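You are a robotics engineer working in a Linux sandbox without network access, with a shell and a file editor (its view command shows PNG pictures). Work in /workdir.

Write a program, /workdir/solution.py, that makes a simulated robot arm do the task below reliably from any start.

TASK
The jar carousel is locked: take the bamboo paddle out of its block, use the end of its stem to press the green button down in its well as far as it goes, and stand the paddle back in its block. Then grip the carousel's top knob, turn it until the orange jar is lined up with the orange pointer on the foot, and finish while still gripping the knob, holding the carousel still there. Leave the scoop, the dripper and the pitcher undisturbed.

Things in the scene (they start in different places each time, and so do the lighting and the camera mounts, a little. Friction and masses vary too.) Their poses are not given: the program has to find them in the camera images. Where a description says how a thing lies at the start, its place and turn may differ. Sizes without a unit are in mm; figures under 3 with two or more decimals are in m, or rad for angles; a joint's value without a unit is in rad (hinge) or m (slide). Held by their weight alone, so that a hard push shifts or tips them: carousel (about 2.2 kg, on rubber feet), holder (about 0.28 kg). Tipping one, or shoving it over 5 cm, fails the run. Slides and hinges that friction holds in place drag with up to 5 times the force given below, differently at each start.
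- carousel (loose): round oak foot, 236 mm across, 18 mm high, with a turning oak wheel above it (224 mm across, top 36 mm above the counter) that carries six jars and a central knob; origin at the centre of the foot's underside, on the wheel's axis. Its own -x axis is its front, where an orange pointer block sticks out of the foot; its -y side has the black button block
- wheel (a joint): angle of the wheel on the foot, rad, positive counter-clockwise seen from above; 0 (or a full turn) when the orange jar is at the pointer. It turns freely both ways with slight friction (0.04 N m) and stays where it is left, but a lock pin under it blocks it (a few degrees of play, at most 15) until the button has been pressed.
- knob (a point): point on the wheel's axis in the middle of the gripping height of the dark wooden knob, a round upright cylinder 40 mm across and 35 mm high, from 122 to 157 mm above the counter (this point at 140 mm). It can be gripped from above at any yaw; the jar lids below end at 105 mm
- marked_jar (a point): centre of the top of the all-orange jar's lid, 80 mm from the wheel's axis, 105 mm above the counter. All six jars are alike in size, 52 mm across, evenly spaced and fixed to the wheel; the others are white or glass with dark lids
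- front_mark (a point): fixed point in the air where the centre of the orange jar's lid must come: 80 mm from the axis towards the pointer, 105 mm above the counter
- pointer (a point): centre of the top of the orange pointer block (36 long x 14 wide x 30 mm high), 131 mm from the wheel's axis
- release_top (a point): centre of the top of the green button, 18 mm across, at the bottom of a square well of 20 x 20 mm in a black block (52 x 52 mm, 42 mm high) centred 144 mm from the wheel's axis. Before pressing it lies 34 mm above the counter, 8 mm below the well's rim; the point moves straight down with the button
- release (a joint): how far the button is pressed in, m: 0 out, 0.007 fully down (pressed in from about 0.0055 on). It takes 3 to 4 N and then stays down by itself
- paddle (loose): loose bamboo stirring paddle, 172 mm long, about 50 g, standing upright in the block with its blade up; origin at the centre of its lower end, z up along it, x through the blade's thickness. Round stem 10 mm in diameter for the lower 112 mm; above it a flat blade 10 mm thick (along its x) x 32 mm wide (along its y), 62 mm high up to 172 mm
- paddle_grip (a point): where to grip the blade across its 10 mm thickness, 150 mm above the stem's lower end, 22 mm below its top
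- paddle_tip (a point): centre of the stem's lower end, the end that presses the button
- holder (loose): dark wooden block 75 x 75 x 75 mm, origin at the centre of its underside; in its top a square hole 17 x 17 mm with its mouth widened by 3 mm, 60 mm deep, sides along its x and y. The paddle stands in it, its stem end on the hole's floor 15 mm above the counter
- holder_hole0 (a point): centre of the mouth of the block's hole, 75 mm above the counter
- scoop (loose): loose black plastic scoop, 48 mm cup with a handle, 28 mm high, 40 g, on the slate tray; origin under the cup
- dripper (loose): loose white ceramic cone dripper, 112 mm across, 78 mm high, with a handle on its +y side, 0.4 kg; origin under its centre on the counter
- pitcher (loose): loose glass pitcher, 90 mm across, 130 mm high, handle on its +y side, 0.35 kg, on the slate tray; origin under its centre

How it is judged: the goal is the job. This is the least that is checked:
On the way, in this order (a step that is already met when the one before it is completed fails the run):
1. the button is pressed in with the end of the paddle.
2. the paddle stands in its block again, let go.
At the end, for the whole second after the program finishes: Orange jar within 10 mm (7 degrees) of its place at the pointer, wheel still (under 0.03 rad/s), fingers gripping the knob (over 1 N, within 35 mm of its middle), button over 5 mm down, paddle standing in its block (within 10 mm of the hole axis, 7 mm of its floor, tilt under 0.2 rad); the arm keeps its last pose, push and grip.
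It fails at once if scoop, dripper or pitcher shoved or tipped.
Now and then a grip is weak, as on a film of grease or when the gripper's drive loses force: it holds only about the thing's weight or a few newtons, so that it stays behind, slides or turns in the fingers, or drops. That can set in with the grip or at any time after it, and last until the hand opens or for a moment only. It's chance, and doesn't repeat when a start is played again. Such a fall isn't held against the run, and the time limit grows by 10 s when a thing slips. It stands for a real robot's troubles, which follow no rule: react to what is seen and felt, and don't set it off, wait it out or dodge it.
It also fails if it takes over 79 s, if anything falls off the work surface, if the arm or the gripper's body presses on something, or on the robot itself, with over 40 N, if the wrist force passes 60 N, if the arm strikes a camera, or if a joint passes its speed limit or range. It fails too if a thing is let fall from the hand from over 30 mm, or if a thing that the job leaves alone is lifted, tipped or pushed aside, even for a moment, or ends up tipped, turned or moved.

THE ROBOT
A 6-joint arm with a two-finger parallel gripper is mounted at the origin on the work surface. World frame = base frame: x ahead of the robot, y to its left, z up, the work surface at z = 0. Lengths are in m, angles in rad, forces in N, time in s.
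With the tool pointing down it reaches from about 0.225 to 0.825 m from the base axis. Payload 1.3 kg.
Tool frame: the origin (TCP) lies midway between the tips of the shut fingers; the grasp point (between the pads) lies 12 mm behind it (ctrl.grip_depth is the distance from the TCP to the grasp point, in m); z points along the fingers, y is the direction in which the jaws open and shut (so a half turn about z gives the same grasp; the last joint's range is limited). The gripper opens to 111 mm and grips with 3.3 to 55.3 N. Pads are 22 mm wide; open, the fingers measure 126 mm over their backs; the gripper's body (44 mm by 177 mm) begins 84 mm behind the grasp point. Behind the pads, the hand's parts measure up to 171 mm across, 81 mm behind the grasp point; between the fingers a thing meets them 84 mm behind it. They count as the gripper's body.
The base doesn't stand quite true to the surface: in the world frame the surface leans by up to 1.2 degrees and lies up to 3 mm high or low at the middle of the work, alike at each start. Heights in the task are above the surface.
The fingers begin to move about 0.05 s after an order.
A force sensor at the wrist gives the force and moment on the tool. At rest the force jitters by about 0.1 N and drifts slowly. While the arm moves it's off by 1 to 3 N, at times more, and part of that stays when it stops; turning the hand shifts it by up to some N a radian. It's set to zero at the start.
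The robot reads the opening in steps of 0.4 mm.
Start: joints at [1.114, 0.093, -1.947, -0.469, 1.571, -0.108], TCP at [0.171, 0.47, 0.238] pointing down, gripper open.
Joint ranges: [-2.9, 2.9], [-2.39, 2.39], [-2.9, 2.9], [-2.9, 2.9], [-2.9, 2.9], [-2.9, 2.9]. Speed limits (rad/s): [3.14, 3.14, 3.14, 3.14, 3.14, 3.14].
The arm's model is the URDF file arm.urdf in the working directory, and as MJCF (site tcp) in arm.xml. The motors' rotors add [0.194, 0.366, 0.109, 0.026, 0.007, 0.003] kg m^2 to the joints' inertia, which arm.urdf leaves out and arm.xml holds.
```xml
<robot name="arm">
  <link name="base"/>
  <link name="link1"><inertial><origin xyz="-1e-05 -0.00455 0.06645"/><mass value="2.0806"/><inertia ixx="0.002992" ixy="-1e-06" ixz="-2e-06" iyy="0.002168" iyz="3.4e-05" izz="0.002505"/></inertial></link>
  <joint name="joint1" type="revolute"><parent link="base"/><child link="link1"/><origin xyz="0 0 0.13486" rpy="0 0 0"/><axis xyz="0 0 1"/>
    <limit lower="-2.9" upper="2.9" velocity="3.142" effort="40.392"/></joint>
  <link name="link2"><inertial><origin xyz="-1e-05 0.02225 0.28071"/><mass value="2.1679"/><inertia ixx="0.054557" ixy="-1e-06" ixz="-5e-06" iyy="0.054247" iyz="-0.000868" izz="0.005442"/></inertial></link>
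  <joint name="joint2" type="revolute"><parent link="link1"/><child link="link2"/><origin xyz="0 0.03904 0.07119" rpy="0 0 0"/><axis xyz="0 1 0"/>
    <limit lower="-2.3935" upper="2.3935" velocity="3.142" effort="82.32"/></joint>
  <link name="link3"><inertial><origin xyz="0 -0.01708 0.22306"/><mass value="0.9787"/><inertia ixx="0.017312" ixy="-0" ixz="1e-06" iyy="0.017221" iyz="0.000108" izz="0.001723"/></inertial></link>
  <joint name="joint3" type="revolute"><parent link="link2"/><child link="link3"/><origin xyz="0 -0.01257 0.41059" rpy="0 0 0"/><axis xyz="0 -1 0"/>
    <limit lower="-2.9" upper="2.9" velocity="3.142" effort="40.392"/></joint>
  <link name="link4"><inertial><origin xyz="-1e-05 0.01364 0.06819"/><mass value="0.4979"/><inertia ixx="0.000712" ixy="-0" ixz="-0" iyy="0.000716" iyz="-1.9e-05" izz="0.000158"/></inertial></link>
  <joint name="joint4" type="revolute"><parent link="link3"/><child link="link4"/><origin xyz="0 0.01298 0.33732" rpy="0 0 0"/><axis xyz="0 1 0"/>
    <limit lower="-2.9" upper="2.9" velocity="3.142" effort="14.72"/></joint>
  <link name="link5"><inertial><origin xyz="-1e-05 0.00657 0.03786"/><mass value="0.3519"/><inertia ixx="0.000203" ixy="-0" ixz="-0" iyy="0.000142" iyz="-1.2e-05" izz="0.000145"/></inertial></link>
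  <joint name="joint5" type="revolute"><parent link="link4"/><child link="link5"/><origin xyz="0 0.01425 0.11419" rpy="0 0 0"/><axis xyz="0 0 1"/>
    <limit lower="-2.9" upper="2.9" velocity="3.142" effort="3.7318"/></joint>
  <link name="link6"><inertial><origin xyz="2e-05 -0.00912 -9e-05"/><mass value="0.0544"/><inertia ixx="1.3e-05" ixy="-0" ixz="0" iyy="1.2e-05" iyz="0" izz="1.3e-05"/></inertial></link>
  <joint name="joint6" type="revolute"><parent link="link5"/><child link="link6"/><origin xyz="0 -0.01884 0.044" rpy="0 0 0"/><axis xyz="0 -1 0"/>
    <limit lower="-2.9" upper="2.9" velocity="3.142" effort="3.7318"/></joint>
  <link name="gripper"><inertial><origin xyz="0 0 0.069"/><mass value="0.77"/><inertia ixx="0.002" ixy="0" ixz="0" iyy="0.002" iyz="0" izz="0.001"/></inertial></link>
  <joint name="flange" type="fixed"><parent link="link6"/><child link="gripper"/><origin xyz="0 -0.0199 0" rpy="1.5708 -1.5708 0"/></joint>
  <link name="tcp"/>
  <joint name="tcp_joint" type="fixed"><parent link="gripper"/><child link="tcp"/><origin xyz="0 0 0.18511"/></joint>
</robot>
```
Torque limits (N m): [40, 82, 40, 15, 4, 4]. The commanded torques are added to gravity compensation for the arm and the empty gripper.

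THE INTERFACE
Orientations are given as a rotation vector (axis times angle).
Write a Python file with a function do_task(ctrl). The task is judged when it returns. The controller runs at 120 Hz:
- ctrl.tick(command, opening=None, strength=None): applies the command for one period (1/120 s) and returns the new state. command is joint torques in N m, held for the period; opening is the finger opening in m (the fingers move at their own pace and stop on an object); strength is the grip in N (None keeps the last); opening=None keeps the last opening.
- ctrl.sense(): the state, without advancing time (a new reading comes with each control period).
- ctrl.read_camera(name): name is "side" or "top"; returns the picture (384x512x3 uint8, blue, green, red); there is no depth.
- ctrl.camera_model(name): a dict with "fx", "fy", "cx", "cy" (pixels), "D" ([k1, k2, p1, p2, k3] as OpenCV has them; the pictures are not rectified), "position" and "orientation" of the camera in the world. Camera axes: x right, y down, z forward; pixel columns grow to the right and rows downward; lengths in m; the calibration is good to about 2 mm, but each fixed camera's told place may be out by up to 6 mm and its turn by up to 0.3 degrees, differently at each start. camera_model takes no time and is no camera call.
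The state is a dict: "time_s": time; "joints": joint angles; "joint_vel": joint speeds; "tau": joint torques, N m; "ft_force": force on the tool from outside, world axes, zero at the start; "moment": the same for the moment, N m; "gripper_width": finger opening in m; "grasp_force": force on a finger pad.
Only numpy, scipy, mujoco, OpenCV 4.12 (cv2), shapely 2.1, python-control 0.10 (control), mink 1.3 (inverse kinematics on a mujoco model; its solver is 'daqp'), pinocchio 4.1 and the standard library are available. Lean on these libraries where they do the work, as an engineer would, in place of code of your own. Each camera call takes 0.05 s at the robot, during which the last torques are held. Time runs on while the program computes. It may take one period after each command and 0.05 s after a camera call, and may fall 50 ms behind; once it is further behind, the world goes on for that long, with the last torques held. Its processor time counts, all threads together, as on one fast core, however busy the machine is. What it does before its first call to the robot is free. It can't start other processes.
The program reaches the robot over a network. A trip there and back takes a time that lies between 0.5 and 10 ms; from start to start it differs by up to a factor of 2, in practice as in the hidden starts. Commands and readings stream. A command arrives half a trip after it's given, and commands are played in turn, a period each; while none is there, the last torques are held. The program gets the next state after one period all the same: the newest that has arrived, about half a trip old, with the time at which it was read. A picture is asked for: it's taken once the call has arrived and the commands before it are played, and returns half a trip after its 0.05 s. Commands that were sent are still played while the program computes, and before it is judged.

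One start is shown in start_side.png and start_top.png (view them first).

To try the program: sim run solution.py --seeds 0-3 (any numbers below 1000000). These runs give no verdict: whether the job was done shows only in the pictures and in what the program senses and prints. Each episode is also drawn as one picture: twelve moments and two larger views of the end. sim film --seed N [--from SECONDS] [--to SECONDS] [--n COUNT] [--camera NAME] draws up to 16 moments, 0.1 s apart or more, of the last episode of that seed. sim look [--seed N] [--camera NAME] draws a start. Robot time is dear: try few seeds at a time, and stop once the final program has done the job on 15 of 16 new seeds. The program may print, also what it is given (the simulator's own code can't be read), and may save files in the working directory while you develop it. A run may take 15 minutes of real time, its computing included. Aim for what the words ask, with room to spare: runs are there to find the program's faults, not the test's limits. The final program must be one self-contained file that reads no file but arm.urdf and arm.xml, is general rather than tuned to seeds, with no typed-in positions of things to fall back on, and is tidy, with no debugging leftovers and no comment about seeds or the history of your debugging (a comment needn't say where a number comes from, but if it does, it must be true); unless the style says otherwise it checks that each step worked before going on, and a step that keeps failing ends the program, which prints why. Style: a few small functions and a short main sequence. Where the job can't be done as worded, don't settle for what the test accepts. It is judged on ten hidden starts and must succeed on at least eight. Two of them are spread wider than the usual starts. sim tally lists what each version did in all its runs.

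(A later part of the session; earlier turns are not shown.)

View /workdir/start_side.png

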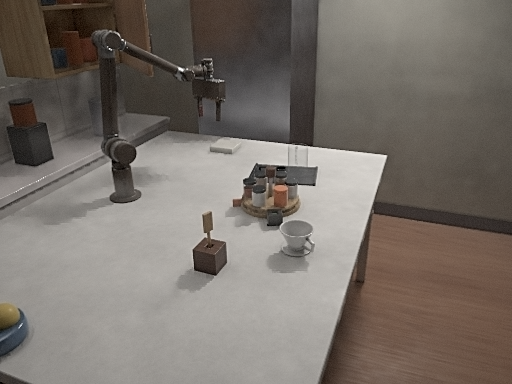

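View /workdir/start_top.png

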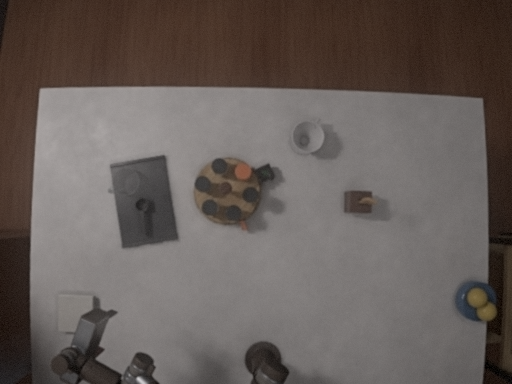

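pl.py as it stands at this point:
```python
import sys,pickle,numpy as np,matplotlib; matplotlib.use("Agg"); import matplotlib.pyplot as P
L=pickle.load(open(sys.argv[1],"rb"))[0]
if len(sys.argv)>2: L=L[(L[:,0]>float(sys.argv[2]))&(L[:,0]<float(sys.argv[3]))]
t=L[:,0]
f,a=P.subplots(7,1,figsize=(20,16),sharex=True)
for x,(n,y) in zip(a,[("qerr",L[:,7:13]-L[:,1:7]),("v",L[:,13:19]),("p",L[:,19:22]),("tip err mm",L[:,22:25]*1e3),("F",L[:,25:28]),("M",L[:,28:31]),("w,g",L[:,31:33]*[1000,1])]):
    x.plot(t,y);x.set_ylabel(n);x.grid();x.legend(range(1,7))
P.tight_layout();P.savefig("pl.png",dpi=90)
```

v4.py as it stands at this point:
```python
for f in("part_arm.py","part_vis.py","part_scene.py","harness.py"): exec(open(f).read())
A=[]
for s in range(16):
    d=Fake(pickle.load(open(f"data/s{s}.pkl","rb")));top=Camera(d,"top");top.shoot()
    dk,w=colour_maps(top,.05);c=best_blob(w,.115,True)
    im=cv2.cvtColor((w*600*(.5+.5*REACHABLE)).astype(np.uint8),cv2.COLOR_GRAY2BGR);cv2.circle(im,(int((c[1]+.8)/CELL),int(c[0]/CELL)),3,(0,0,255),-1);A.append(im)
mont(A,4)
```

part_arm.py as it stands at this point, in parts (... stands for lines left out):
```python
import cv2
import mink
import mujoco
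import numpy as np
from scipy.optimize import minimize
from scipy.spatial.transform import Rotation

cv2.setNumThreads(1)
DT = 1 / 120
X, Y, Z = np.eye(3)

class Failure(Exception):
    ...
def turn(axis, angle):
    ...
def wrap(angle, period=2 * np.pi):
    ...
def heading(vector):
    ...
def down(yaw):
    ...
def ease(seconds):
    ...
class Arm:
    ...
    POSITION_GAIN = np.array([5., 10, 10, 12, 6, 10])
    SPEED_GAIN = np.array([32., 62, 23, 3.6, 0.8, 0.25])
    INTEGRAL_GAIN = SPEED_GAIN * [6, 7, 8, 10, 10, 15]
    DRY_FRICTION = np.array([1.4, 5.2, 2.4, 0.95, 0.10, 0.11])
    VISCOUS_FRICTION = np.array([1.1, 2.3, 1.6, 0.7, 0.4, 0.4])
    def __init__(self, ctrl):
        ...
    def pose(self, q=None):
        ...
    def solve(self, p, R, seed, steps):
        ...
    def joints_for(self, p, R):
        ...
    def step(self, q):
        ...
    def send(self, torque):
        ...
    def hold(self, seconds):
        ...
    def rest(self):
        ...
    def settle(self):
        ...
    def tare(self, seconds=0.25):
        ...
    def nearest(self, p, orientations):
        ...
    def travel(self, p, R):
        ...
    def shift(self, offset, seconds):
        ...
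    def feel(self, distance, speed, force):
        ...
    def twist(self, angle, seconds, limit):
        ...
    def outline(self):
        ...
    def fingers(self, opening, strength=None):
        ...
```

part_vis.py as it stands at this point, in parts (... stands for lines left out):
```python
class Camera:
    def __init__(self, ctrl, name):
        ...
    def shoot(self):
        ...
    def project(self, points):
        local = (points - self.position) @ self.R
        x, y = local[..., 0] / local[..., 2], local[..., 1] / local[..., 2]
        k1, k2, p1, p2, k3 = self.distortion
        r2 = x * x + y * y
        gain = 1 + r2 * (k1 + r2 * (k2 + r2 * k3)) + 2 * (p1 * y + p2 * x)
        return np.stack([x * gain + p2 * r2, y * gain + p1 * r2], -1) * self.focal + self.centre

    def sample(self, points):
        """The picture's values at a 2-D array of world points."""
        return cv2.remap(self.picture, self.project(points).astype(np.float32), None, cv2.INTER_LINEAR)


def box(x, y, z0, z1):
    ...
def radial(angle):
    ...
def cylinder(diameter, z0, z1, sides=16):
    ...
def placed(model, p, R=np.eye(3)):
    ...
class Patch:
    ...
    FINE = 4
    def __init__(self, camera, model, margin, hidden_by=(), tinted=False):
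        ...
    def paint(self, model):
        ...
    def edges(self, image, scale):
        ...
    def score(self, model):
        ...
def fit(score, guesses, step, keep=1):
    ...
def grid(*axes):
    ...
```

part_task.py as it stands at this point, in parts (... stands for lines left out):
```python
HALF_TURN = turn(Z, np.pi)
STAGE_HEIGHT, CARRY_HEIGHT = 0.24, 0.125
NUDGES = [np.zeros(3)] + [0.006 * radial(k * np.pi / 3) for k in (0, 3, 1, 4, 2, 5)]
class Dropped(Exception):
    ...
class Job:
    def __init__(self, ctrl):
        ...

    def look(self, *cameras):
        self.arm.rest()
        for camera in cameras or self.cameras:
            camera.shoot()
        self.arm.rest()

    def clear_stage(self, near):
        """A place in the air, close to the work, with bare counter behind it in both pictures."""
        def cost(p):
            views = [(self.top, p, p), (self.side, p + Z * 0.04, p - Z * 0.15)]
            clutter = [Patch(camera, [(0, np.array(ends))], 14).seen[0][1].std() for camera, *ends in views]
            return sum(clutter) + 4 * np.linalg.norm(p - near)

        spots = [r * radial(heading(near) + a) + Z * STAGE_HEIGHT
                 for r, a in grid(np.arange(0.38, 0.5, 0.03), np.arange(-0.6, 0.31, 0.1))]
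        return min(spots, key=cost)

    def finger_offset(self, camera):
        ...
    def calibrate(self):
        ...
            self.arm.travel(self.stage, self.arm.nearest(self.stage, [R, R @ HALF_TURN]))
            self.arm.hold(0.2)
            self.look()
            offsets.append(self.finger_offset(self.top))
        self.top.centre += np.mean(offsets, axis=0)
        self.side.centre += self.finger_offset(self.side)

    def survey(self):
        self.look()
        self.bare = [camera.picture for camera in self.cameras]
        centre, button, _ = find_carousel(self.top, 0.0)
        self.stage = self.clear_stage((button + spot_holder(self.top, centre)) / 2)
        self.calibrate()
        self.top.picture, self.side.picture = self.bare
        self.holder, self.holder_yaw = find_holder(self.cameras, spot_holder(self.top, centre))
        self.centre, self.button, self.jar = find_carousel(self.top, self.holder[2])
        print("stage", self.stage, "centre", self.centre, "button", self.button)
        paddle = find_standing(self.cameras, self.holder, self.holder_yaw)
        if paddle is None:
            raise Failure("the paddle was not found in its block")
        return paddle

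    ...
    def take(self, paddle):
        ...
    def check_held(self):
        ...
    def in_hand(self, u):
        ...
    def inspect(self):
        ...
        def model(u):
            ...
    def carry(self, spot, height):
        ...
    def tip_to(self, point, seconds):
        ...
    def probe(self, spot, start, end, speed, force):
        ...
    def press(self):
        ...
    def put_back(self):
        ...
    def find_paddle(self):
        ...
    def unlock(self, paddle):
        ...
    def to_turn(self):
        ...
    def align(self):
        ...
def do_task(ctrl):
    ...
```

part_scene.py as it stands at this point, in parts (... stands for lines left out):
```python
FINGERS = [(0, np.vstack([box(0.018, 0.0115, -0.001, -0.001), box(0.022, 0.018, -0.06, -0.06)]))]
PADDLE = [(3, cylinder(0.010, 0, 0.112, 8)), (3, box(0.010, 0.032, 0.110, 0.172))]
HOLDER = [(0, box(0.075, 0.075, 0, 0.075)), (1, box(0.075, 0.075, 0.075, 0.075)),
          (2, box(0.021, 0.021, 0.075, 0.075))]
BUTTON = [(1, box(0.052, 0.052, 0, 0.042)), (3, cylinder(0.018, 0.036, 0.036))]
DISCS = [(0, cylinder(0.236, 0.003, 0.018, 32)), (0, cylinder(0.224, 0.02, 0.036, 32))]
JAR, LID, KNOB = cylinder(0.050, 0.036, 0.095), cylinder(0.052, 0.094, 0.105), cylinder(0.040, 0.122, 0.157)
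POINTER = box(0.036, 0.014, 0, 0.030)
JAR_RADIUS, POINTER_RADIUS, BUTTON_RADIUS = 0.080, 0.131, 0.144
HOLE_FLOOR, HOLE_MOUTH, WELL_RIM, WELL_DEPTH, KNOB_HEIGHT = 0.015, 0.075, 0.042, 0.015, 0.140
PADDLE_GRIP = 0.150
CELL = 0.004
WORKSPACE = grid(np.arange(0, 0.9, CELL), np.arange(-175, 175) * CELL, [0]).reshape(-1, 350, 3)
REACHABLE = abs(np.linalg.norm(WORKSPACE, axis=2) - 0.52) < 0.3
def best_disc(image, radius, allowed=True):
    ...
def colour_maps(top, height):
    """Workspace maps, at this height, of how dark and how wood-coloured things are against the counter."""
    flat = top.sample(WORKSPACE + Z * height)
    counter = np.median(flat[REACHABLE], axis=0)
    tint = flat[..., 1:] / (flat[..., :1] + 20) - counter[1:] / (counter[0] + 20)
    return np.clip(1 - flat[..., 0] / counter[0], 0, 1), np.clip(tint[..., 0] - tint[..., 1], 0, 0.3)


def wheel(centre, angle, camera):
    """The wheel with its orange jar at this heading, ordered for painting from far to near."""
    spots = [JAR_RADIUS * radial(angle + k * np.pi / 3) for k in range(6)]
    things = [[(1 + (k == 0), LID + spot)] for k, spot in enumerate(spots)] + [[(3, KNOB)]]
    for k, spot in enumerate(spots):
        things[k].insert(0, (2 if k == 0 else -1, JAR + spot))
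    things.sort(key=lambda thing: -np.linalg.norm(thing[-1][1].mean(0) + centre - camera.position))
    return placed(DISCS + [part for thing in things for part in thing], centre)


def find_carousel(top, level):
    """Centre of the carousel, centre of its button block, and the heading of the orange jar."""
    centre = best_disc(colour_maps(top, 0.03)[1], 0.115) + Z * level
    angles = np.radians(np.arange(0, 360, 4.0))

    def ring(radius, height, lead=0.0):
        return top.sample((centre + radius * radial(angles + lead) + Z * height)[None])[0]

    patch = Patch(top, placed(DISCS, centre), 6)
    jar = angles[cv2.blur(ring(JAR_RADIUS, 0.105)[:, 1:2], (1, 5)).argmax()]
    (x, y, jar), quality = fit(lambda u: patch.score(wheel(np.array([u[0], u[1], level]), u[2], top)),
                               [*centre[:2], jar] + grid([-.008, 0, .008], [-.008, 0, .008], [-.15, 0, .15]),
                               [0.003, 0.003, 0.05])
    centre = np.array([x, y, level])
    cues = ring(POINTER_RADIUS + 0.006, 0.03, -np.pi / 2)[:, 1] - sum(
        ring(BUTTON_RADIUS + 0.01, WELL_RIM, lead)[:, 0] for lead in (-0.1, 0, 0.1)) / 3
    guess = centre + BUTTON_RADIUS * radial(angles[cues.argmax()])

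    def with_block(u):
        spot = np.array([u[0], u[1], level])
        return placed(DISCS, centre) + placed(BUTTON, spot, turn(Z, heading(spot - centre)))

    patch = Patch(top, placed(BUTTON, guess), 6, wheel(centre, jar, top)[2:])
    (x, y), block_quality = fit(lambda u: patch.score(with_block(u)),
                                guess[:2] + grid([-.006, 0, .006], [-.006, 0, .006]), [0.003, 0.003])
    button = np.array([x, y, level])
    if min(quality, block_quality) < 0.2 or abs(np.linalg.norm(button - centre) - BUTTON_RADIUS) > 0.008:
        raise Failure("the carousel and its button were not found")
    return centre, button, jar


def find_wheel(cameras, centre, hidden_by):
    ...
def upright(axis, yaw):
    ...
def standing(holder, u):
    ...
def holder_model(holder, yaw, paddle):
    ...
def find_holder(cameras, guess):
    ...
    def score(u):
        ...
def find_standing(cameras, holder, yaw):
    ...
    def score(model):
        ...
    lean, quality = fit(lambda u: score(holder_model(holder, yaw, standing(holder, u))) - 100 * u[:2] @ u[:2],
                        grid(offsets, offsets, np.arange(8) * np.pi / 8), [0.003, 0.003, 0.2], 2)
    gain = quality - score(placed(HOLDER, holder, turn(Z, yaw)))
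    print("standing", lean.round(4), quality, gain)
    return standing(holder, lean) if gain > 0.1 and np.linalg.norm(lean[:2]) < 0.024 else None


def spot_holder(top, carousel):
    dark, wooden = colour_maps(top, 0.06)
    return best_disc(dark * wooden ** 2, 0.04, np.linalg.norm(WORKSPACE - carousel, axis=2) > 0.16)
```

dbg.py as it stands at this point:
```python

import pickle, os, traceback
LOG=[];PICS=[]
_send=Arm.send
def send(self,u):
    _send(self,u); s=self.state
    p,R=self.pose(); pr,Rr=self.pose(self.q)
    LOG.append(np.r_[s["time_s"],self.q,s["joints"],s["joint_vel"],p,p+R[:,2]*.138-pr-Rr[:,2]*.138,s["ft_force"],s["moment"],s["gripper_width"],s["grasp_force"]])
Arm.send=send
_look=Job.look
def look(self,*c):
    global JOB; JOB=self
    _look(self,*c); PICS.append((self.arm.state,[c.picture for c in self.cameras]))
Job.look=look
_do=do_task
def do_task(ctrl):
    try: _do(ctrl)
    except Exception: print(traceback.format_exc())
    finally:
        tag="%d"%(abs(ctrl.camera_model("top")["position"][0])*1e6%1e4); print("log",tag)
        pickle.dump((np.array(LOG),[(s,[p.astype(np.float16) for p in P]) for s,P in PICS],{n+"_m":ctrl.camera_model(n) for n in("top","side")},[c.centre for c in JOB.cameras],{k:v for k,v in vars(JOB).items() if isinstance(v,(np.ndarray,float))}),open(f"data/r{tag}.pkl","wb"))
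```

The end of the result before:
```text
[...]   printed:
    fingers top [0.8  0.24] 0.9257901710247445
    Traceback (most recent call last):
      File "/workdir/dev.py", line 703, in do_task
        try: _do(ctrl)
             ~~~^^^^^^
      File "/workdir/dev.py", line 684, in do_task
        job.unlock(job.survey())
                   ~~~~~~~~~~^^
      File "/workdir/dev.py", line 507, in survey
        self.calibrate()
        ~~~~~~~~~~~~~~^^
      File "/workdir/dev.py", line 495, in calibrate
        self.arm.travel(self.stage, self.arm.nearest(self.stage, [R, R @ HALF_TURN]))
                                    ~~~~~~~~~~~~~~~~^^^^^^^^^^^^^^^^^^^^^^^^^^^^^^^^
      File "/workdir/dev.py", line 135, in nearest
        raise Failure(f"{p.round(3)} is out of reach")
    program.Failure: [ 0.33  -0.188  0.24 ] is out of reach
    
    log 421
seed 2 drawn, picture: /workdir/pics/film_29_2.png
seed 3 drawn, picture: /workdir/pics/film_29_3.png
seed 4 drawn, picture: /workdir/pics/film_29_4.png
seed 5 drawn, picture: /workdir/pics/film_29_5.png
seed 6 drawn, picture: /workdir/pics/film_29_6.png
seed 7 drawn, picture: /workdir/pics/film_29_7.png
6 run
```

```bash
cd /workdir; python pl.py data/r4689.pkl 10 40
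```

View /workdir/pl.png

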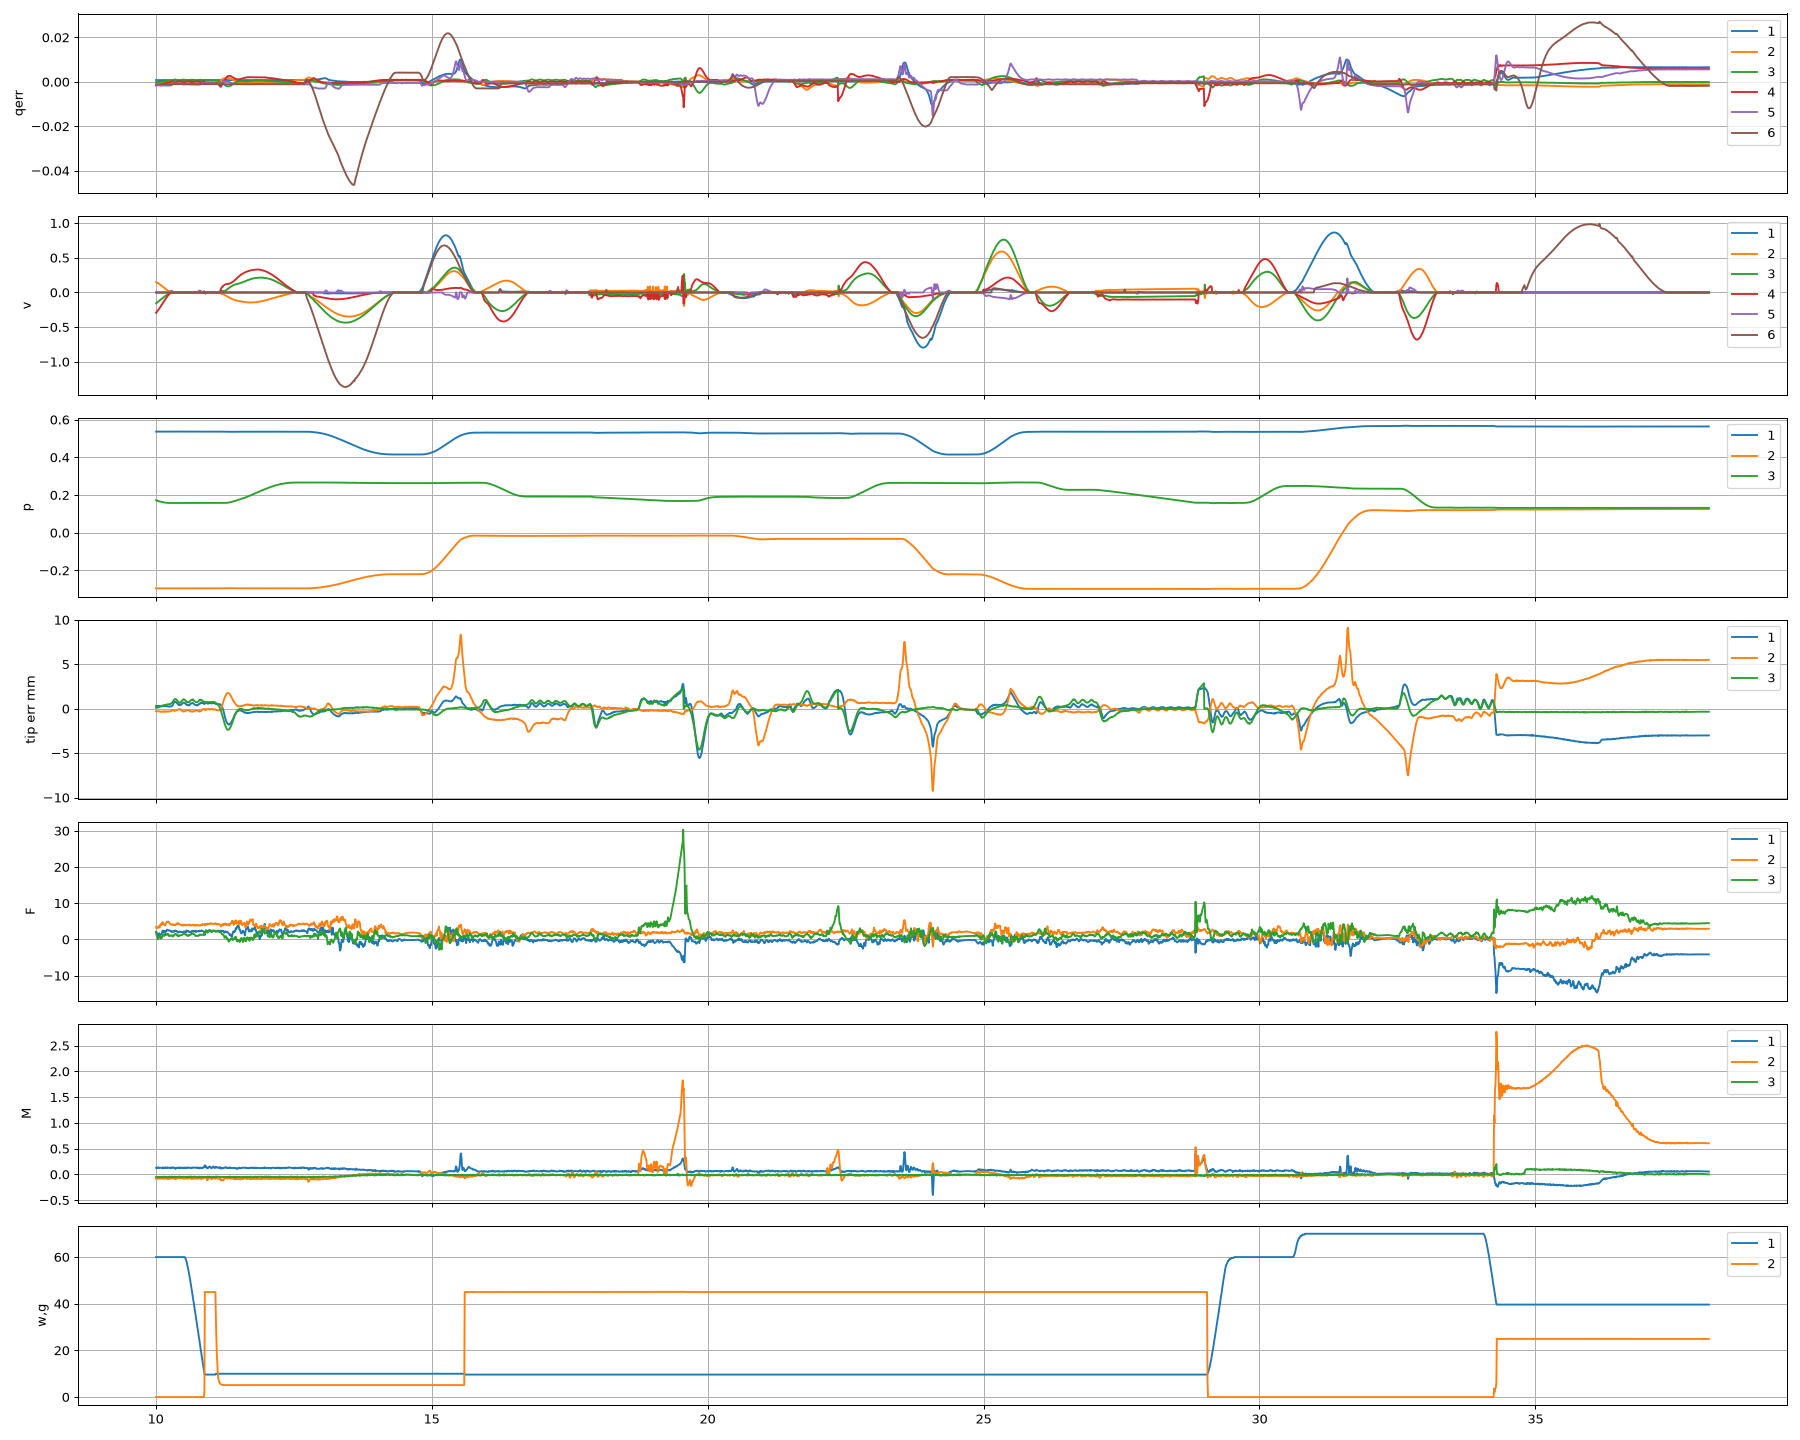

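```bash
cd /workdir; cat >> harness.py <<'E'
def load(f):
    L,P,M,C,J=pickle.load(open(f,"rb"))
    cams=[Camera(Fake(M),n) for n in("top","side")]
    for c,cc,p in zip(cams,C,P[0][1]): c.centre=cc;c.picture=p.astype(np.float32)
    return L,P,cams,J
E
cat > v6.py <<'E'
import glob
for f in("part_arm.py","part_vis.py","part_scene.py","harness.py"): exec(open(f).read())
E=[]
for f in sorted(glob.glob("data/r*.pkl")):
    L,P,(top,side),J=load(f)
    if "held" not in J or "1128" in f or "3631" in f: continue
    g=L[(L[:,31]>.037)&(L[:,31]<.043)&(L[:,32]>10)]
    if not len(g): continue
    i=np.searchsorted(L[:,0],g[0,0])-20; z=L[i-10:i,28:31].mean(0)
    Fl=np.c_[-(g[:,29]-z[1]),g[:,28]-z[0]]/.2
    truth=(g[:,19:21]+Fl*.0002).mean(0); c=J["centre"]; out=[c[:2]-truth]
    def go(cams,build,hid=(),**k):
        ps=[Patch(cm,wheel(c,0.,cm),4,hid,**k) for cm in cams]
        u,q=fit(lambda u:np.mean([p.score(build(np.r_[u[:2],c[2]],u[2],p.camera)) for p in ps]),[[c[0],c[1],J["jar"]]],[.002,.002,.03]); out.append(u[:2]-truth)
    go([top],wheel,tinted=True); go([top,side],wheel); go([top],lambda *a:wheel(*a)[2:]); go([top],lambda *a:wheel(*a)[1:])
    go([top],lambda *a:[(0,p) if k<0 else (k,p) for k,p in wheel(*a)])
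    go([top],lambda *a:[(k,p) for k,p in wheel(*a) if k>0])
    E.append(out);print(f,"F %.1f"%np.linalg.norm(Fl,axis=1).max(),*[(o*1e3).round(1) for o in out], (np.linalg.norm(J["button"][:2]-truth)*1e3).round(1))
E=np.array(E)*1e3;print(E.mean(0).round(1).T,E.std(0).round(1).T,sep="\n")
E
OMP_NUM_THREADS=1 python v6.py
```

```text
data/r3581.pkl F 4.2 [ 0.7 -3.1] [ 0.8 -3.1] [ 0.5 -3.3] [ 0.9 -3. ] [ 0.4 -3.1] [ 0.4 -3.2] [ 0.9 -3. ] 143.3
data/r4689.pkl F 13.4 [ 3.9 -3.4] [ 3.8 -2.8] [ 3.9 -4.2] [ 3.6 -2.1] [ 3.  -3.6] [ 3.2 -4. ] [ 3.6 -2.1] 142.5
data/r5063.pkl F 9.1 [ 1.9 -0.8] [ 1.9 -0.5] [ 1.  -0.7] [ 2.  -0.5] [ 2.  -0.6] [ 0.5 -0.8] [ 2.  -0.5] 142.2
data/r749.pkl F 4.4 [-0.9  0.3] [-0.8 -0.6] [-0.9 -1.4] [-1.8  0.8] [-0.4  0.5] [-0.2 -1.4] [-1.8  0.8] 143.2
data/r8093.pkl F 2.4 [ 0.1 -0.4] [ 0.7 -0.3] [-0.1 -0.7] [ 0.4 -0.7] [ 0.3 -0.5] [ 0.2 -0.7] [ 0.4 -0.7] 142.1
[[ 1.1  1.3  0.9  1.   1.   0.8  1. ]
 [-1.5 -1.5 -2.1 -1.1 -1.5 -2.  -1.1]]
[[1.6 1.5 1.6 1.8 1.2 1.2 1.8]
 [1.5 1.3 1.4 1.3 1.6 1.3 1.3]]
```

```bash
cd /workdir; python - <<'E'
s=open("part_arm.py").read()
s=s.replace("import minimize","import least_squares, minimize")
open("part_arm.py","w").write(s)
s=open("part_vis.py").read()
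s=s.replace('''    def sample(self''','''    def correct(self, points, pixels):
        """Adjust the told pose, within its likely error, so that these points fall on these pixels."""
        position, R = self.position, self.R

        def misfit(u):
            self.position, self.R = position + 0.0035 * u[:3], turn(u[3:], 0.003) @ R
            return np.r_[u, (self.project(np.array(points)) - pixels).ravel() / 0.15]

        misfit(least_squares(misfit, np.zeros(6)).x)

    def sample(self''')
open("part_vis.py","w").write(s)
s=open("part_task.py").read()
a=s.index("    def clear_stage");b=s.index("    def survey")
s=s[:a]+'''    def showing(self, p, tilt):
        """Both hand orientations that tilt the fingers away from the side camera by this much."""
        R = turn(Z, heading(self.side.position - p)) @ turn(Y, tilt) @ down(0)
        return [R, R @ HALF_TURN]

    def clear_spot(self, near, tilt, cameras):
        """A reachable place in the air, close to this point, with bare counter behind it in the pictures."""
        def cost(p):
            spans = {self.top: [p, p], self.side: [p + Z * 0.04, p - Z * 0.15]}
            clutter = [Patch(camera, [(0, np.array(spans[camera]))], 14).seen[0][1].std() for camera in cameras]
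            return sum(clutter) + 4 * np.linalg.norm(p - near)

        spots = [r * radial(heading(near) + a) + Z * STAGE_HEIGHT
                 for r, a in grid(np.arange(0.36, 0.52, 0.03), np.arange(-0.5, 0.51, 0.1))]
        for p in sorted(spots, key=cost):
            if any(self.arm.joints_for(p, R) is not None for R in self.showing(p, tilt)):
                return p
        raise Failure("there is no place to show the fingers to the cameras")

    def calibrate(self, centre, holder):
        """Show the shut fingertips to the cameras on either side of the work, and correct the cameras' poses."""
        beside = self.clear_spot(turn(Z, 0.4) @ centre, 0.9, [self.top])
        self.stage = self.clear_spot((centre + 2 * holder) / 3, -0.9, self.cameras)
        self.arm.opening, sightings = 0.0, {camera: [] for camera in self.cameras}
        for p, tilt, cameras in (beside, 0.9, [self.top]), (self.stage, -0.9, self.cameras):
            self.arm.travel(p, self.arm.nearest(p, self.showing(p, tilt)))
            self.arm.settle()
            self.look(*cameras)
            for camera in cameras:
                sightings[camera].append(find_fingertips(camera, *self.arm.pose()))
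        print("beside", beside.round(3))
        for camera in self.cameras:
            camera.correct(*zip(*sightings[camera]))

'''+s[b:]
s=s.replace('''        centre, button, _ = find_carousel(self.top, 0.0)
        self.stage = self.clear_stage((button + spot_holder(self.top, centre)) / 2)
        self.calibrate()
''','''        centre = spot_carousel(self.top)
        self.calibrate(centre, spot_holder(self.top, centre))
''')
open("part_task.py","w").write(s)
s=open("part_scene.py").read()
s=s.replace("best_disc(colour_maps(top, 0.03)[1], 0.115) + Z","spot_carousel(top) + Z")
a=s.index("def spot_holder")
t=s[a:];s=s[:a].rstrip()+"\n"
s=s.replace("def wheel(",'''def spot_carousel(top):
    return best_disc(colour_maps(top, 0.03)[1], 0.115)


'''+t+'''

def find_fingertips(camera, p, R):
    """The TCP, and the pixel at which the camera really shows it."""
    patch = Patch(camera, [(0, np.array([p, p - R[:, 2] * 0.012]))], 9)
    per_pixel = camera.R[:, :2] * ((p - camera.position) @ camera.R[:, 2]) / camera.focal
    u, quality = fit(lambda u: patch.score(placed(FINGERS, p + per_pixel @ u, R)),
                     grid(*[np.arange(-4.5, 5, 1.5)] * 2), [1, 1])
    print("fingers", camera.name, u.round(2), round(quality, 2))
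    if quality < 0.3:
        raise Failure(f"the {camera.name} camera does not show the fingertips")
    return p, camera.project(p + per_pixel @ u)


def wheel(''',1)
open("part_scene.py","w").write(s)
s=open("dbg.py").read()
s=s.replace("[c.centre for c in JOB.cameras]","[(c.position,c.R) for c in JOB.cameras]").replace('''        tag=''','''        L=np.array(LOG); w=L[(L[:,31]>.005)&(L[:,31]<.043)&(L[:,32]>0.2)&(L[:,32]<20)]; print("weak",len(w)/120,w[[0,-1],0] if len(w) else "", np.median(w[:,32]) if len(w) else "", "knobM", np.linalg.norm(L[-400:,28:30],axis=1).max().round(2))
        tag=''')
open("dbg.py","w").write(s)
s=open("harness.py").read().replace("c.centre=cc;","c.position,c.R=cc;");open("harness.py","w").write(s)
E
rm data/r*; cat part_arm.py part_vis.py part_scene.py part_task.py dbg.py > dev.py; sim run dev.py --seeds 7-18 | cut -c1-150 | grep -v drawn
```

```text
seed 7: ran (37.61 s, 1.14 s of it while the program computed)
  peaks (forces smoothed over 0.04 s; joint_speed as a share of its limit): {'wrist_N': 25.39, 'joint_speed': 0.57}
  printed:
    fingers top [1.01 0.77] 0.92
    fingers top [0.34 0.6 ] 0.95
    fingers side [-1.56 -0.33] 0.81
    beside [0.379 0.341 0.24 ]
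    holder 0.8009123649254986 [ 0.4497 -0.2502  0.0057  0.0611]
    stage [ 0.50601646 -0.06361873  0.24      ] centre [0.63258002 0.1527155  0.00571654] button [0.63681819 0.01017028 0.00571654]
    standing [-6.0000e-04  1.1000e-03  3.0718e+00] 0.7644493376925543 0.4769411542568249
    take 0.009639 44.91552650928497 8.1167
    inspect [0.0004 0.0016 0.0119] 0.5036892454453844 [0.0022 0.     0.1401] 44.91861820220947 12.6583
    probe 0.0235 [ 0.0035 -0.001   0.0235] 45.05569338798523 17.2583
    probe 0.0391 [ 0.0018 -0.0006  0.0392] 45.00257670879364 20.9333
    inspect [0.0008 0.0015 0.0042] 0.5133518191691483 [0.0015 0.     0.14  ] 44.99916136264801 23.2333
    probe 0.0141 [ 0.0026 -0.0019  0.0141] 45.01525104045868 27.5333
    standing [ 3.4000e-03 -4.0000e-04  2.0638e+00] 0.7921859960878537 0.5057033675342262
    knob [-0.0005  0.0016  0.0003] -1.341738013341053 33.1917
    wheel 0.4555183797671889 [0.57, 0.34]
    left 0.4138692963452368 24.947799146175385 36.3083
    DONE
    weak 0.05 [ 7.9417 33.025 ] 2.9462210834026337 knobM 1.14
    log 421
seed 8: ran (39.63 s, 1.19 s of it while the program computed)
  peaks (forces smoothed over 0.04 s; joint_speed as a share of its limit): {'wrist_N': 24.99, 'joint_speed': 0.69}
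  printed:
    fingers top [ 0.59 -0.47] 0.93
    fingers top [0.85 0.1 ] 0.96
    fingers side [-0.83  1.12] 0.81
    beside [0.395 0.322 0.24 ]
    holder 0.750322720992904 [ 0.5432 -0.3402  0.0043  1.2068]
    stage [ 0.42261252 -0.2854797   0.24      ] centre [0.57829196 0.17372915 0.00433381] button [0.63029622 0.04193514 0.00433381]
    standing [ 1.000e-04 -2.000e-04 -2.729e-01] 0.82627037366593 0.5558825868165601
    take 0.009639 44.9839049577713 8.9417
    inspect [ 0.0002 -0.0017  0.0028] 0.8482829577133726 [0.0006 0.     0.1368] 44.98543381690979 13.25
    probe 0.0257 [ 0.0033 -0.0005  0.0257] 45.05335450172424 18.275
    probe 0.0412 [ 0.002  -0.0007  0.0413] 44.99143660068512 21.6583
    inspect [ 0.0001 -0.0018  0.0012] 0.8565317098263443 [0.0002 0.     0.1367] 44.99124348163605 24.3917
    probe 0.0173 [ 0.0027 -0.0023  0.0174] 44.994767904281616 28.6417
    standing [ 2.2000e-03 -1.6000e-03  2.1162e+00] 0.794482694030888 0.49749032677446003
    knob [-0.0001 -0.0003  0.0003] -1.9466620491337174 34.5667
    wheel 0.49651947085164694 [0.65, 0.34]
    left -0.17861392979966673 24.997455775737762 38.325
    DONE
    weak 0.03333333333333333 [ 8.8 34.4] 3.137308582663536 knobM 1.34
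    log 5582
seed 9: ran (37.94 s, 1.13 s of it while the program computed)
  peaks (forces smoothed over 0.04 s; joint_speed as a share of its limit): {'wrist_N': 23.89, 'joint_speed': 0.63}
  printed:
    fingers top [-0.94 -2.56] 0.92
    fingers top [-1.33 -2.13] 0.92
    fingers side [-1.52 -0.7 ] 0.87
    beside [0.441 0.256 0.24 ]
    holder 0.6063952406829527 [ 0.4895 -0.2131  0.0039  1.3391]
    stage [ 0.35686268 -0.15731824  0.24      ] centre [0.5975685  0.07705142 0.00387187] button [ 0.60013085 -0.06609642  0.00387187]
    standing [ 1.4000e-03 -4.0000e-04  2.6888e+00] 0.8065396878087889 0.5197262754422523
    take 0.009639 44.999433159828186 9.2
    inspect [ 0.     -0.0006  0.01  ] 0.853283986350295 [0.0015 0.     0.1379] 44.99626636505127 13.6333
    probe 0.0268 [ 0.0019 -0.0008  0.0268] 45.06331264972687 18.3
    probe 0.0424 [ 0.0018 -0.0006  0.0424] 45.00106751918793 21.1917
    inspect [ 0.0003 -0.0003  0.0065] 0.844182429951001 [0.0013 0.     0.1382] 44.996450543403625 23.7
    probe 0.0159 [ 0.0028 -0.0017  0.0159] 45.001784563064575 27.9
    standing [ 2.8000e-03 -4.0000e-04  2.0842e+00] 0.8215754051843126 0.4710760060659574
    knob [-0.0001  0.0004  0.0004] -1.5445450857620262 33.3083
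    wheel 0.5768232281482795 [0.72, 0.43]
    left -0.40690926743018907 24.97611254453659 36.6417
    DONE
    weak 0.041666666666666664 [ 9.0417 33.1417] 2.60063499212265 knobM 1.28
    log 3999
seed 10: ran (38.41 s, 1.17 s of it while the program computed)
  peaks (forces smoothed over 0.04 s; joint_speed as a share of its limit): {'wrist_N': 24.72, 'joint_speed': 0.62}
  printed:
    fingers top [ 0.23 -0.36] 0.93
    fingers top [-0.18  0.1 ] 0.94
    fingers side [ 0.15 -2.53] 0.83
    beside [0.453 0.235 0.24 ]
    holder 0.6641944501808645 [ 0.4378 -0.3379  0.005   1.0031]
    stage [ 0.4210277  -0.15885742  0.24      ] centre [0.6490375  0.11735028 0.00501141] button [ 0.60984469 -0.01848978  0.00501141]
    standing [6.0000e-04 1.3000e-03 2.6805e+00] 0.8167827965390466 0.599475810643386
    take 0.009639 44.99390959739685 8.9833
    inspect [0.0008 0.006  0.0031] 0.8553223028936976 [0.0013 0.     0.1445] 44.99901473522186 13.15
    probe 0.0249 [ 0.0032 -0.0007  0.0248] 45.06533145904541 18.025
    probe 0.0404 [ 0.002  -0.0003  0.0405] 44.99854803085327 21.1167
    inspect [ 0.0009  0.0053 -0.0018] 0.8603342328079712 [0.0007 0.     0.1438] 44.995704889297485 23.475
    probe 0.0165 [ 0.0019 -0.002   0.0165] 45.00307559967041 27.6917
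    standing [2.300e-03 1.800e-03 2.162e+00] 0.8384546680398994 0.6082247114235176
    knob [-0.0003 -0.0003 -0.0001] -1.7261482850538545 33.575
    wheel 0.5117509303374749 [0.66, 0.36]
    left 0.05191655877683364 24.989081025123596 37.1083
    DONE
    weak 0.15 [ 8.8417 33.4083] 4.634859971702099 knobM 1.17
    log 443
seed 11: ran (37.78 s, 1.15 s of it while the program computed)
  peaks (forces smoothed over 0.04 s; joint_speed as a share of its limit): {'wrist_N': 25.18, 'joint_speed': 0.6}
  printed:
    fingers top [0.36 2.05] 0.93
    fingers top [0.32 2.05] 0.96
    fingers side [-0.86 -1.09] 0.9
    beside [0.455 0.231 0.24 ]
    holder 0.739955970231865 [ 0.5059 -0.4337  0.0051  0.0203]
    stage [ 0.41571581 -0.17227991  0.24      ] centre [0.5753561  0.04118622 0.00514255] button [ 0.47493679 -0.05706682  0.00514255]
    standing [0.0005 0.001  0.2074] 0.7587037941419501 0.5588895467867703
    take 0.009639 44.99325513839722 9.1333
    inspect [-0.0001 -0.0004  0.0085] 0.8582427547406484 [0.0011 0.     0.1381] 44.994065165519714 13.3833
    probe 0.0247 [ 0.0021 -0.0006  0.0247] 45.09345889091492 18.2167
    probe 0.0403 [ 0.0018 -0.0007  0.0403] 45.00627636909485 21.275
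    inspect [-0.0003 -0.0008  0.0134] 0.8517820332930031 [0.0017 0.     0.1377] 44.99405086040497 23.3417
    probe 0.0165 [ 0.0021 -0.0017  0.0165] 45.02037763595581 27.975
    standing [ 2.6000e-03 -1.0000e-03  2.1501e+00] 0.8147983015819246 0.6041997874596576
    knob [0.0002 0.0003 0.0005] -1.0744662121699058 33.6583
    wheel 0.4116796331653114 [0.44, 0.38]
    left -0.40985619502424997 24.97229039669037 36.475
    DONE
    weak 0.03333333333333333 [ 8.9917 33.4917] 3.7742394022643566 knobM 0.73
    log 598
seed 12: ran (37.48 s, 1.24 s of it while the program computed)
  peaks (forces smoothed over 0.04 s; joint_speed as a share of its limit): {'wrist_N': 25.54, 'joint_speed': 0.6}
  printed:
    fingers top [-0.99 -0.32] 0.95
    fingers top [-1.53  0.1 ] 0.88
    fingers side [-2.49 -0.37] 0.82
    beside [0.423 0.227 0.24 ]
    holder 0.640386169935712 [ 0.4328 -0.3422  0.0055  0.414 ]
    stage [ 0.34499333 -0.1028572   0.24      ] centre [0.55913053 0.10487804 0.00547125] button [ 0.50291228 -0.02513912  0.00547125]
    standing [0.001  0.0006 0.1353] 0.8068955009078829 0.5465395870119539
    take 0.009639 44.97837245464325 8.8833
    inspect [ 0.0012 -0.001   0.0035] 0.7945334032683564 [0.0017 0.     0.1375] 44.979411363601685 13.1083
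    probe 0.0256 [ 0.0027 -0.0011  0.0256] 45.099581480026245 17.6583
    probe 0.0412 [ 0.0019 -0.0004  0.0412] 45.0023889541626 20.6417
    inspect [ 0.0012 -0.0003  0.004 ] 0.7907777499372212 [0.0018 0.     0.1382] 44.979339838027954 22.875
    probe 0.0158 [ 0.0019 -0.0018  0.0158] 45.01214325428009 27.2583
    standing [ 3.9000e-03 -3.0000e-04  2.1595e+00] 0.7857341459071574 0.5151391138027961
    knob [-0.0003  0.0009  0.0004] -1.4323523110919822 32.9
    wheel 0.5761998605673735 [0.7, 0.46]
    left 0.11945440395926953 24.954201579093933 36.125
    DONE
    weak 0.041666666666666664 [ 8.7417 32.7333] 3.5464319586753845 knobM 1.57
    log 3216
seed 13: ran (36.23 s, 1.12 s of it while the program computed)
  peaks (forces smoothed over 0.04 s; joint_speed as a share of its limit): {'wrist_N': 26.21, 'joint_speed': 0.61}
  printed:
    fingers top [-0.99 -1.2 ] 0.95
    fingers top [-0.62 -1.11] 0.92
    fingers side [-0.93 -1.73] 0.89
    beside [0.442 0.254 0.24 ]
    holder 0.5848292938530132 [ 0.5871 -0.2506  0.0039  0.1   ]
    stage [ 0.46305097 -0.21373769  0.24      ] centre [0.62321922 0.07299803 0.00385766] button [ 0.54460671 -0.04463544  0.00385766]
    standing [ 2.300e-03 -1.000e-04 -1.548e-01] 0.6993652414876553 0.3825608241970384
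    take 0.009639 44.989256858825684 8.825
    inspect [ 0.0001 -0.0002 -0.0004] 0.8593215325789036 [0.     0.     0.1383] 44.98834490776062 12.9917
    probe 0.0259 [ 0.0031 -0.0008  0.0259] 45.073118805885315 17.3833
    probe 0.0415 [ 0.002  -0.0002  0.0415] 44.99067842960358 20.35
    inspect [ 0.0001 -0.0008  0.0015] 0.8565004979260131 [0.0003 0.     0.1377] 44.98833954334259 22.5583
    probe 0.0165 [ 0.0027 -0.002   0.0165] 44.99015271663666 26.8083
    standing [ 3.7000e-03 -8.0000e-04  2.1315e+00] 0.7185203590259321 0.35758488318840675
    knob [ 0.     -0.0001  0.0002] -0.9365657516862154 32.2417
    wheel 0.44065332153560344 [0.48, 0.4]
    left 0.4714083595852085 24.980456829071045 34.925
    DONE
    weak 0.03333333333333333 [ 8.6833 32.075 ] 3.1327986158430576 knobM 0.56
    log 7922
seed 14: ran (40.02 s, 1.17 s of it while the program computed)
  peaks (forces smoothed over 0.04 s; joint_speed as a share of its limit): {'wrist_N': 25.55, 'joint_speed': 0.61}
  printed:
    fingers top [-1.74  1.26] 0.72
    fingers top [-1.58  0.63] 0.92
    fingers side [-1.23  1.62] 0.89
    beside [0.356 0.365 0.24 ]
    holder 0.48415155931469 [ 0.598  -0.1441  0.0039  0.0594]
    stage [ 0.4574453 -0.2254857  0.24     ] centre [0.60374374 0.18387166 0.00393291] button [0.69655948 0.07409318 0.00393291]
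    standing [0.0014 0.0006 0.1303] 0.6249290885829475 0.3148129649814799
    take 0.009639 44.98764932155609 9.3917
    inspect [-0.0009 -0.0006  0.0052] 0.8583070755647662 [-1.000e-04  0.000e+00  1.379e-01] 44.98727560043335 13.4833
    probe 0.0256 [ 0.0033 -0.0004  0.0256] 45.052780508995056 19.15
    probe 0.0412 [ 0.0017 -0.0007  0.0412] 45.003132820129395 22.1583
    inspect [-0.0009 -0.001   0.0041] 0.8565354852277988 [-0.0003  0.      0.1375] 44.999234676361084 24.9
    probe 0.0161 [ 0.0028 -0.0013  0.0161] 45.0118088722229 29.5583
    standing [ 3.4000e-03 -1.0000e-03  2.1627e+00] 0.6855578885349565 0.3646791317447
    knob [-0.0005 -0.      0.0004] -1.9691655856641361 34.875
    wheel 0.4320783141699206 [0.52, 0.35]
    left -0.9902315117810813 24.978191256523132 38.6667
    DONE
    weak 0.03333333333333333 [ 9.25   34.7083] 3.874836629256606 knobM 2.53
    log 4785
seed 15: ran (38.52 s, 1.22 s of it while the program computed)
  peaks (forces smoothed over 0.04 s; joint_speed as a share of its limit): {'wrist_N': 25.6, 'joint_speed': 0.6}
  printed:
    fingers top [-0.74 -0.15] 0.96
    fingers top [-0.67  0.01] 0.95
    fingers side [0.43 0.01] 0.87
    beside [0.447 0.245 0.24 ]
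    holder 0.6906446043137073 [ 0.5626 -0.3008  0.0051  0.1403]
    stage [ 0.41645034 -0.17049666  0.24      ] centre [0.66803848 0.06955174 0.00513488] button [ 0.66355618 -0.07380713  0.00513488]
    standing [ 0.0007 -0.0009  0.1399] 0.7845339275470627 0.4916444384971095
    take 0.009639 44.99475181102753 9.0583
    inspect [-0.0004 -0.0022  0.0062] 0.8558561310306658 [0.0006 0.     0.1363] 44.994049072265625 12.9083
    probe 0.0277 [ 0.0027 -0.001   0.0277] 45.13426959514618 18.2333
    probe 0.0434 [ 0.0018 -0.0013  0.0434] 45.00925898551941 21.125
    inspect [-0.0003 -0.002   0.005 ] 0.8462281537539443 [0.0004 0.     0.1365] 44.994032979011536 23.7417
    probe 0.0177 [ 0.0025 -0.0018  0.0176] 45.021427273750305 28.1667
    standing [ 3.2000e-03 -4.0000e-04  2.0884e+00] 0.8042211415317356 0.47978149224141053
    knob [ 0.001  -0.0014  0.0007] -1.8088062814270849 33.5917
    wheel 0.48207431849438404 [0.65, 0.32]
    left 0.35774888326327 25.023990869522095 37.2167
    DONE
    weak 0.03333333333333333 [ 8.9167 33.425 ] 3.923174422234297 knobM 1.15
    log 1052
seed 16: ran (40.12 s, 1.19 s of it while the program computed)
  peaks (forces smoothed over 0.04 s; joint_speed as a share of its limit): {'wrist_N': 25.45, 'joint_speed': 0.69}
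  printed:
    fingers top [1.33 0.87] 0.95
    fingers top [1.53 1.67] 0.9
    fingers side [-1.47  1.15] 0.86
    beside [0.372 0.349 0.24 ]
    holder 0.6064377596706099 [ 0.5559 -0.3178  0.0045 -0.1322]
    stage [ 0.40176802 -0.20268808  0.24      ] centre [0.62677323 0.17086735 0.00449487] button [0.68240101 0.03919354 0.00449487]
    standing [ 1.3000e-03 -2.0000e-04  2.8529e+00] 0.7988709583928295 0.4698229617418691
    take 0.009639 44.98463273048401 8.875
    inspect [ 0.0001 -0.0004  0.0069] 0.829283005646588 [0.0012 0.     0.1381] 44.9824458360672 13.125
    probe 0.0248 [ 0.0034 -0.0003  0.0247] 45.03971457481384 18.8667
    probe 0.0404 [ 0.0019 -0.0008  0.0404] 44.99579608440399 22.0667
    inspect [ 0.0001 -0.001   0.003 ] 0.8350464494537093 [0.0005 0.     0.1375] 44.99502182006836 24.7833
    probe 0.0167 [ 0.0026 -0.0016  0.0167] 44.99960124492645 29.2417
    standing [3.30e-03 1.00e-04 2.16e+00] 0.799498853706407 0.4499696036761949
    knob [-0.0002 -0.0002  0.0001] -1.9267988462659709 35.075
    wheel 0.47579208127133393 [0.6, 0.35]
    left -0.6002433776232701 25.00192791223526 38.8167
    DONE
    weak 0.03333333333333333 [ 8.7333 34.9083] 3.1513942033052444 knobM 1.51
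    log 4542
seed 17: ran (38.57 s, 1.18 s of it while the program computed)
  peaks (forces smoothed over 0.04 s; joint_speed as a share of its limit): {'wrist_N': 25.14, 'joint_speed': 0.63}
  printed:
    fingers top [-1.89  1.92] 0.88
    fingers top [-2.08  1.83] 0.96
    fingers side [-1.14  0.15] 0.87
    beside [0.47  0.199 0.24 ]
    holder 0.7092694947961404 [ 0.4548 -0.2434  0.0036  0.3778]
    stage [ 0.34200721 -0.24378488  0.24      ] centre [ 0.56556283 -0.00609468  0.00363913] button [ 0.55348029 -0.14885615  0.00363913]
    standing [-0.0008  0.0006  0.111 ] 0.7726944301987719 0.5021719879004569
    take 0.009639 44.985777139663696 9.7833
    inspect [ 0.0012 -0.0007  0.0022] 0.7976622271541061 [0.0015 0.     0.1378] 44.98594522476196 13.8917
    probe 0.0274 [ 0.003  -0.0015  0.0274] 45.19342482089996 18.8083
    probe 0.043 [ 0.002  -0.0007  0.043 ] 45.00219225883484 21.7333
    inspect [ 0.0014 -0.0005  0.0024] 0.7962885836529199 [0.0017 0.     0.138 ] 44.98599886894226 24.075
    probe 0.0161 [ 0.0024 -0.0017  0.0162] 45.00609219074249 28.975
    standing [1.9000e-03 1.1000e-03 2.1141e+00] 0.8077831052691751 0.5228968241587071
    knob [0.0002 0.0004 0.0004] -1.1873841624514174 34.2583
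    wheel 0.5376014055886051 [0.73, 0.35]
    left -0.2740741353184146 24.960317015647888 37.2167
    DONE
    weak 0.041666666666666664 [ 9.6333 34.0917] 2.5917671620845795 knobM 0.93
    log 1639
seed 18: ran (38.58 s, 1.22 s of it while the program computed)
  peaks (forces smoothed over 0.04 s; joint_speed as a share of its limit): {'wrist_N': 24.64, 'joint_speed': 0.61}
  printed:
    fingers top [-0.4  -0.74] 0.95
    fingers top [-1.55 -0.48] 0.93
    fingers side [ 0.18 -1.71] 0.87
    beside [0.466 0.208 0.24 ]
    holder 0.5394601950404405 [ 0.6262 -0.2989  0.0053  0.1069]
    stage [ 0.44680031 -0.24590543  0.24      ] centre [0.62604858 0.01037968 0.00534535] button [ 0.53219572 -0.0965371   0.00534535]
    standing [-1.000e-04  8.000e-04  4.324e-01] 0.587018226159369 0.39475012609282545
    take 0.009639 44.95218336582184 9.4417
    inspect [ 0.0005 -0.0004  0.007 ] 0.8501695399959172 [0.0016 0.     0.1381] 25.43275147676468 13.2
    probe 0.0243 [ 0.002  -0.0007  0.0244] 45.08382439613342 17.7917
    probe 0.0399 [ 0.002  -0.0005  0.0399] 45.01134216785431 20.8833
    inspect [ 0.0007 -0.0023  0.0049] 0.8486115434052073 [0.0014 0.     0.1362] 44.99996066093445 23.0583
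    probe 0.0161 [ 0.0022 -0.0013  0.0162] 45.01249015331268 27.6417
    standing [1.8000e-03 1.9000e-03 2.1482e+00] 0.6160248261394243 0.41607074133145205
    knob [ 0.0001 -0.0008  0.0001] -2.5551826948012852 32.825
    wheel 0.42162064356230033 [0.46, 0.39]
    left 0.07033737562725324 24.99912679195404 37.2833
    DONE
    weak 0.025 [ 9.3    32.6583] 5.428837761282921 knobM 1.67
    log 4287
12 run
```

```bash
cd /workdir; cat > v7.py <<'E'
import glob
for f in("part_arm.py","part_vis.py","part_scene.py","harness.py"): exec(open(f).read())
def spot_dripper(top, allowed):
    flat = cv2.GaussianBlur(top.sample(WORKSPACE + Z * 0.078)[..., 0], (0, 0), 0.7)
    ridges = np.clip(abs(cv2.Laplacian(flat, -1)), 0, 3)
    ring = cv2.circle(np.zeros((33, 33), np.float32), (16, 16), round(0.054 / CELL), 1.0, 2)
    r=cv2.filter2D(ridges, -1, ring/ring.sum()) * (allowed & REACHABLE)*(cv2.blur(flat,(25,25))>.7*np.median(flat))
    return WORKSPACE.reshape(-1, 3)[r.argmax()]
A=[]
for s in range(16):
    d=Fake(pickle.load(open(f"data/s{s}.pkl","rb")));top=Camera(d,"top");top.shoot()
    c=spot_carousel(top);h=spot_holder(top,c)
    p=spot_dripper(top,(np.linalg.norm(WORKSPACE-c,axis=2)>.17)&(np.linalg.norm(WORKSPACE-h,axis=2)>.09))
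    A.append(show(top,placed([(0,cylinder(.112,.078,.078))],p),n=40,S=3))
mont(A,8)
E
python v7.py
```

View /workdir/z.png

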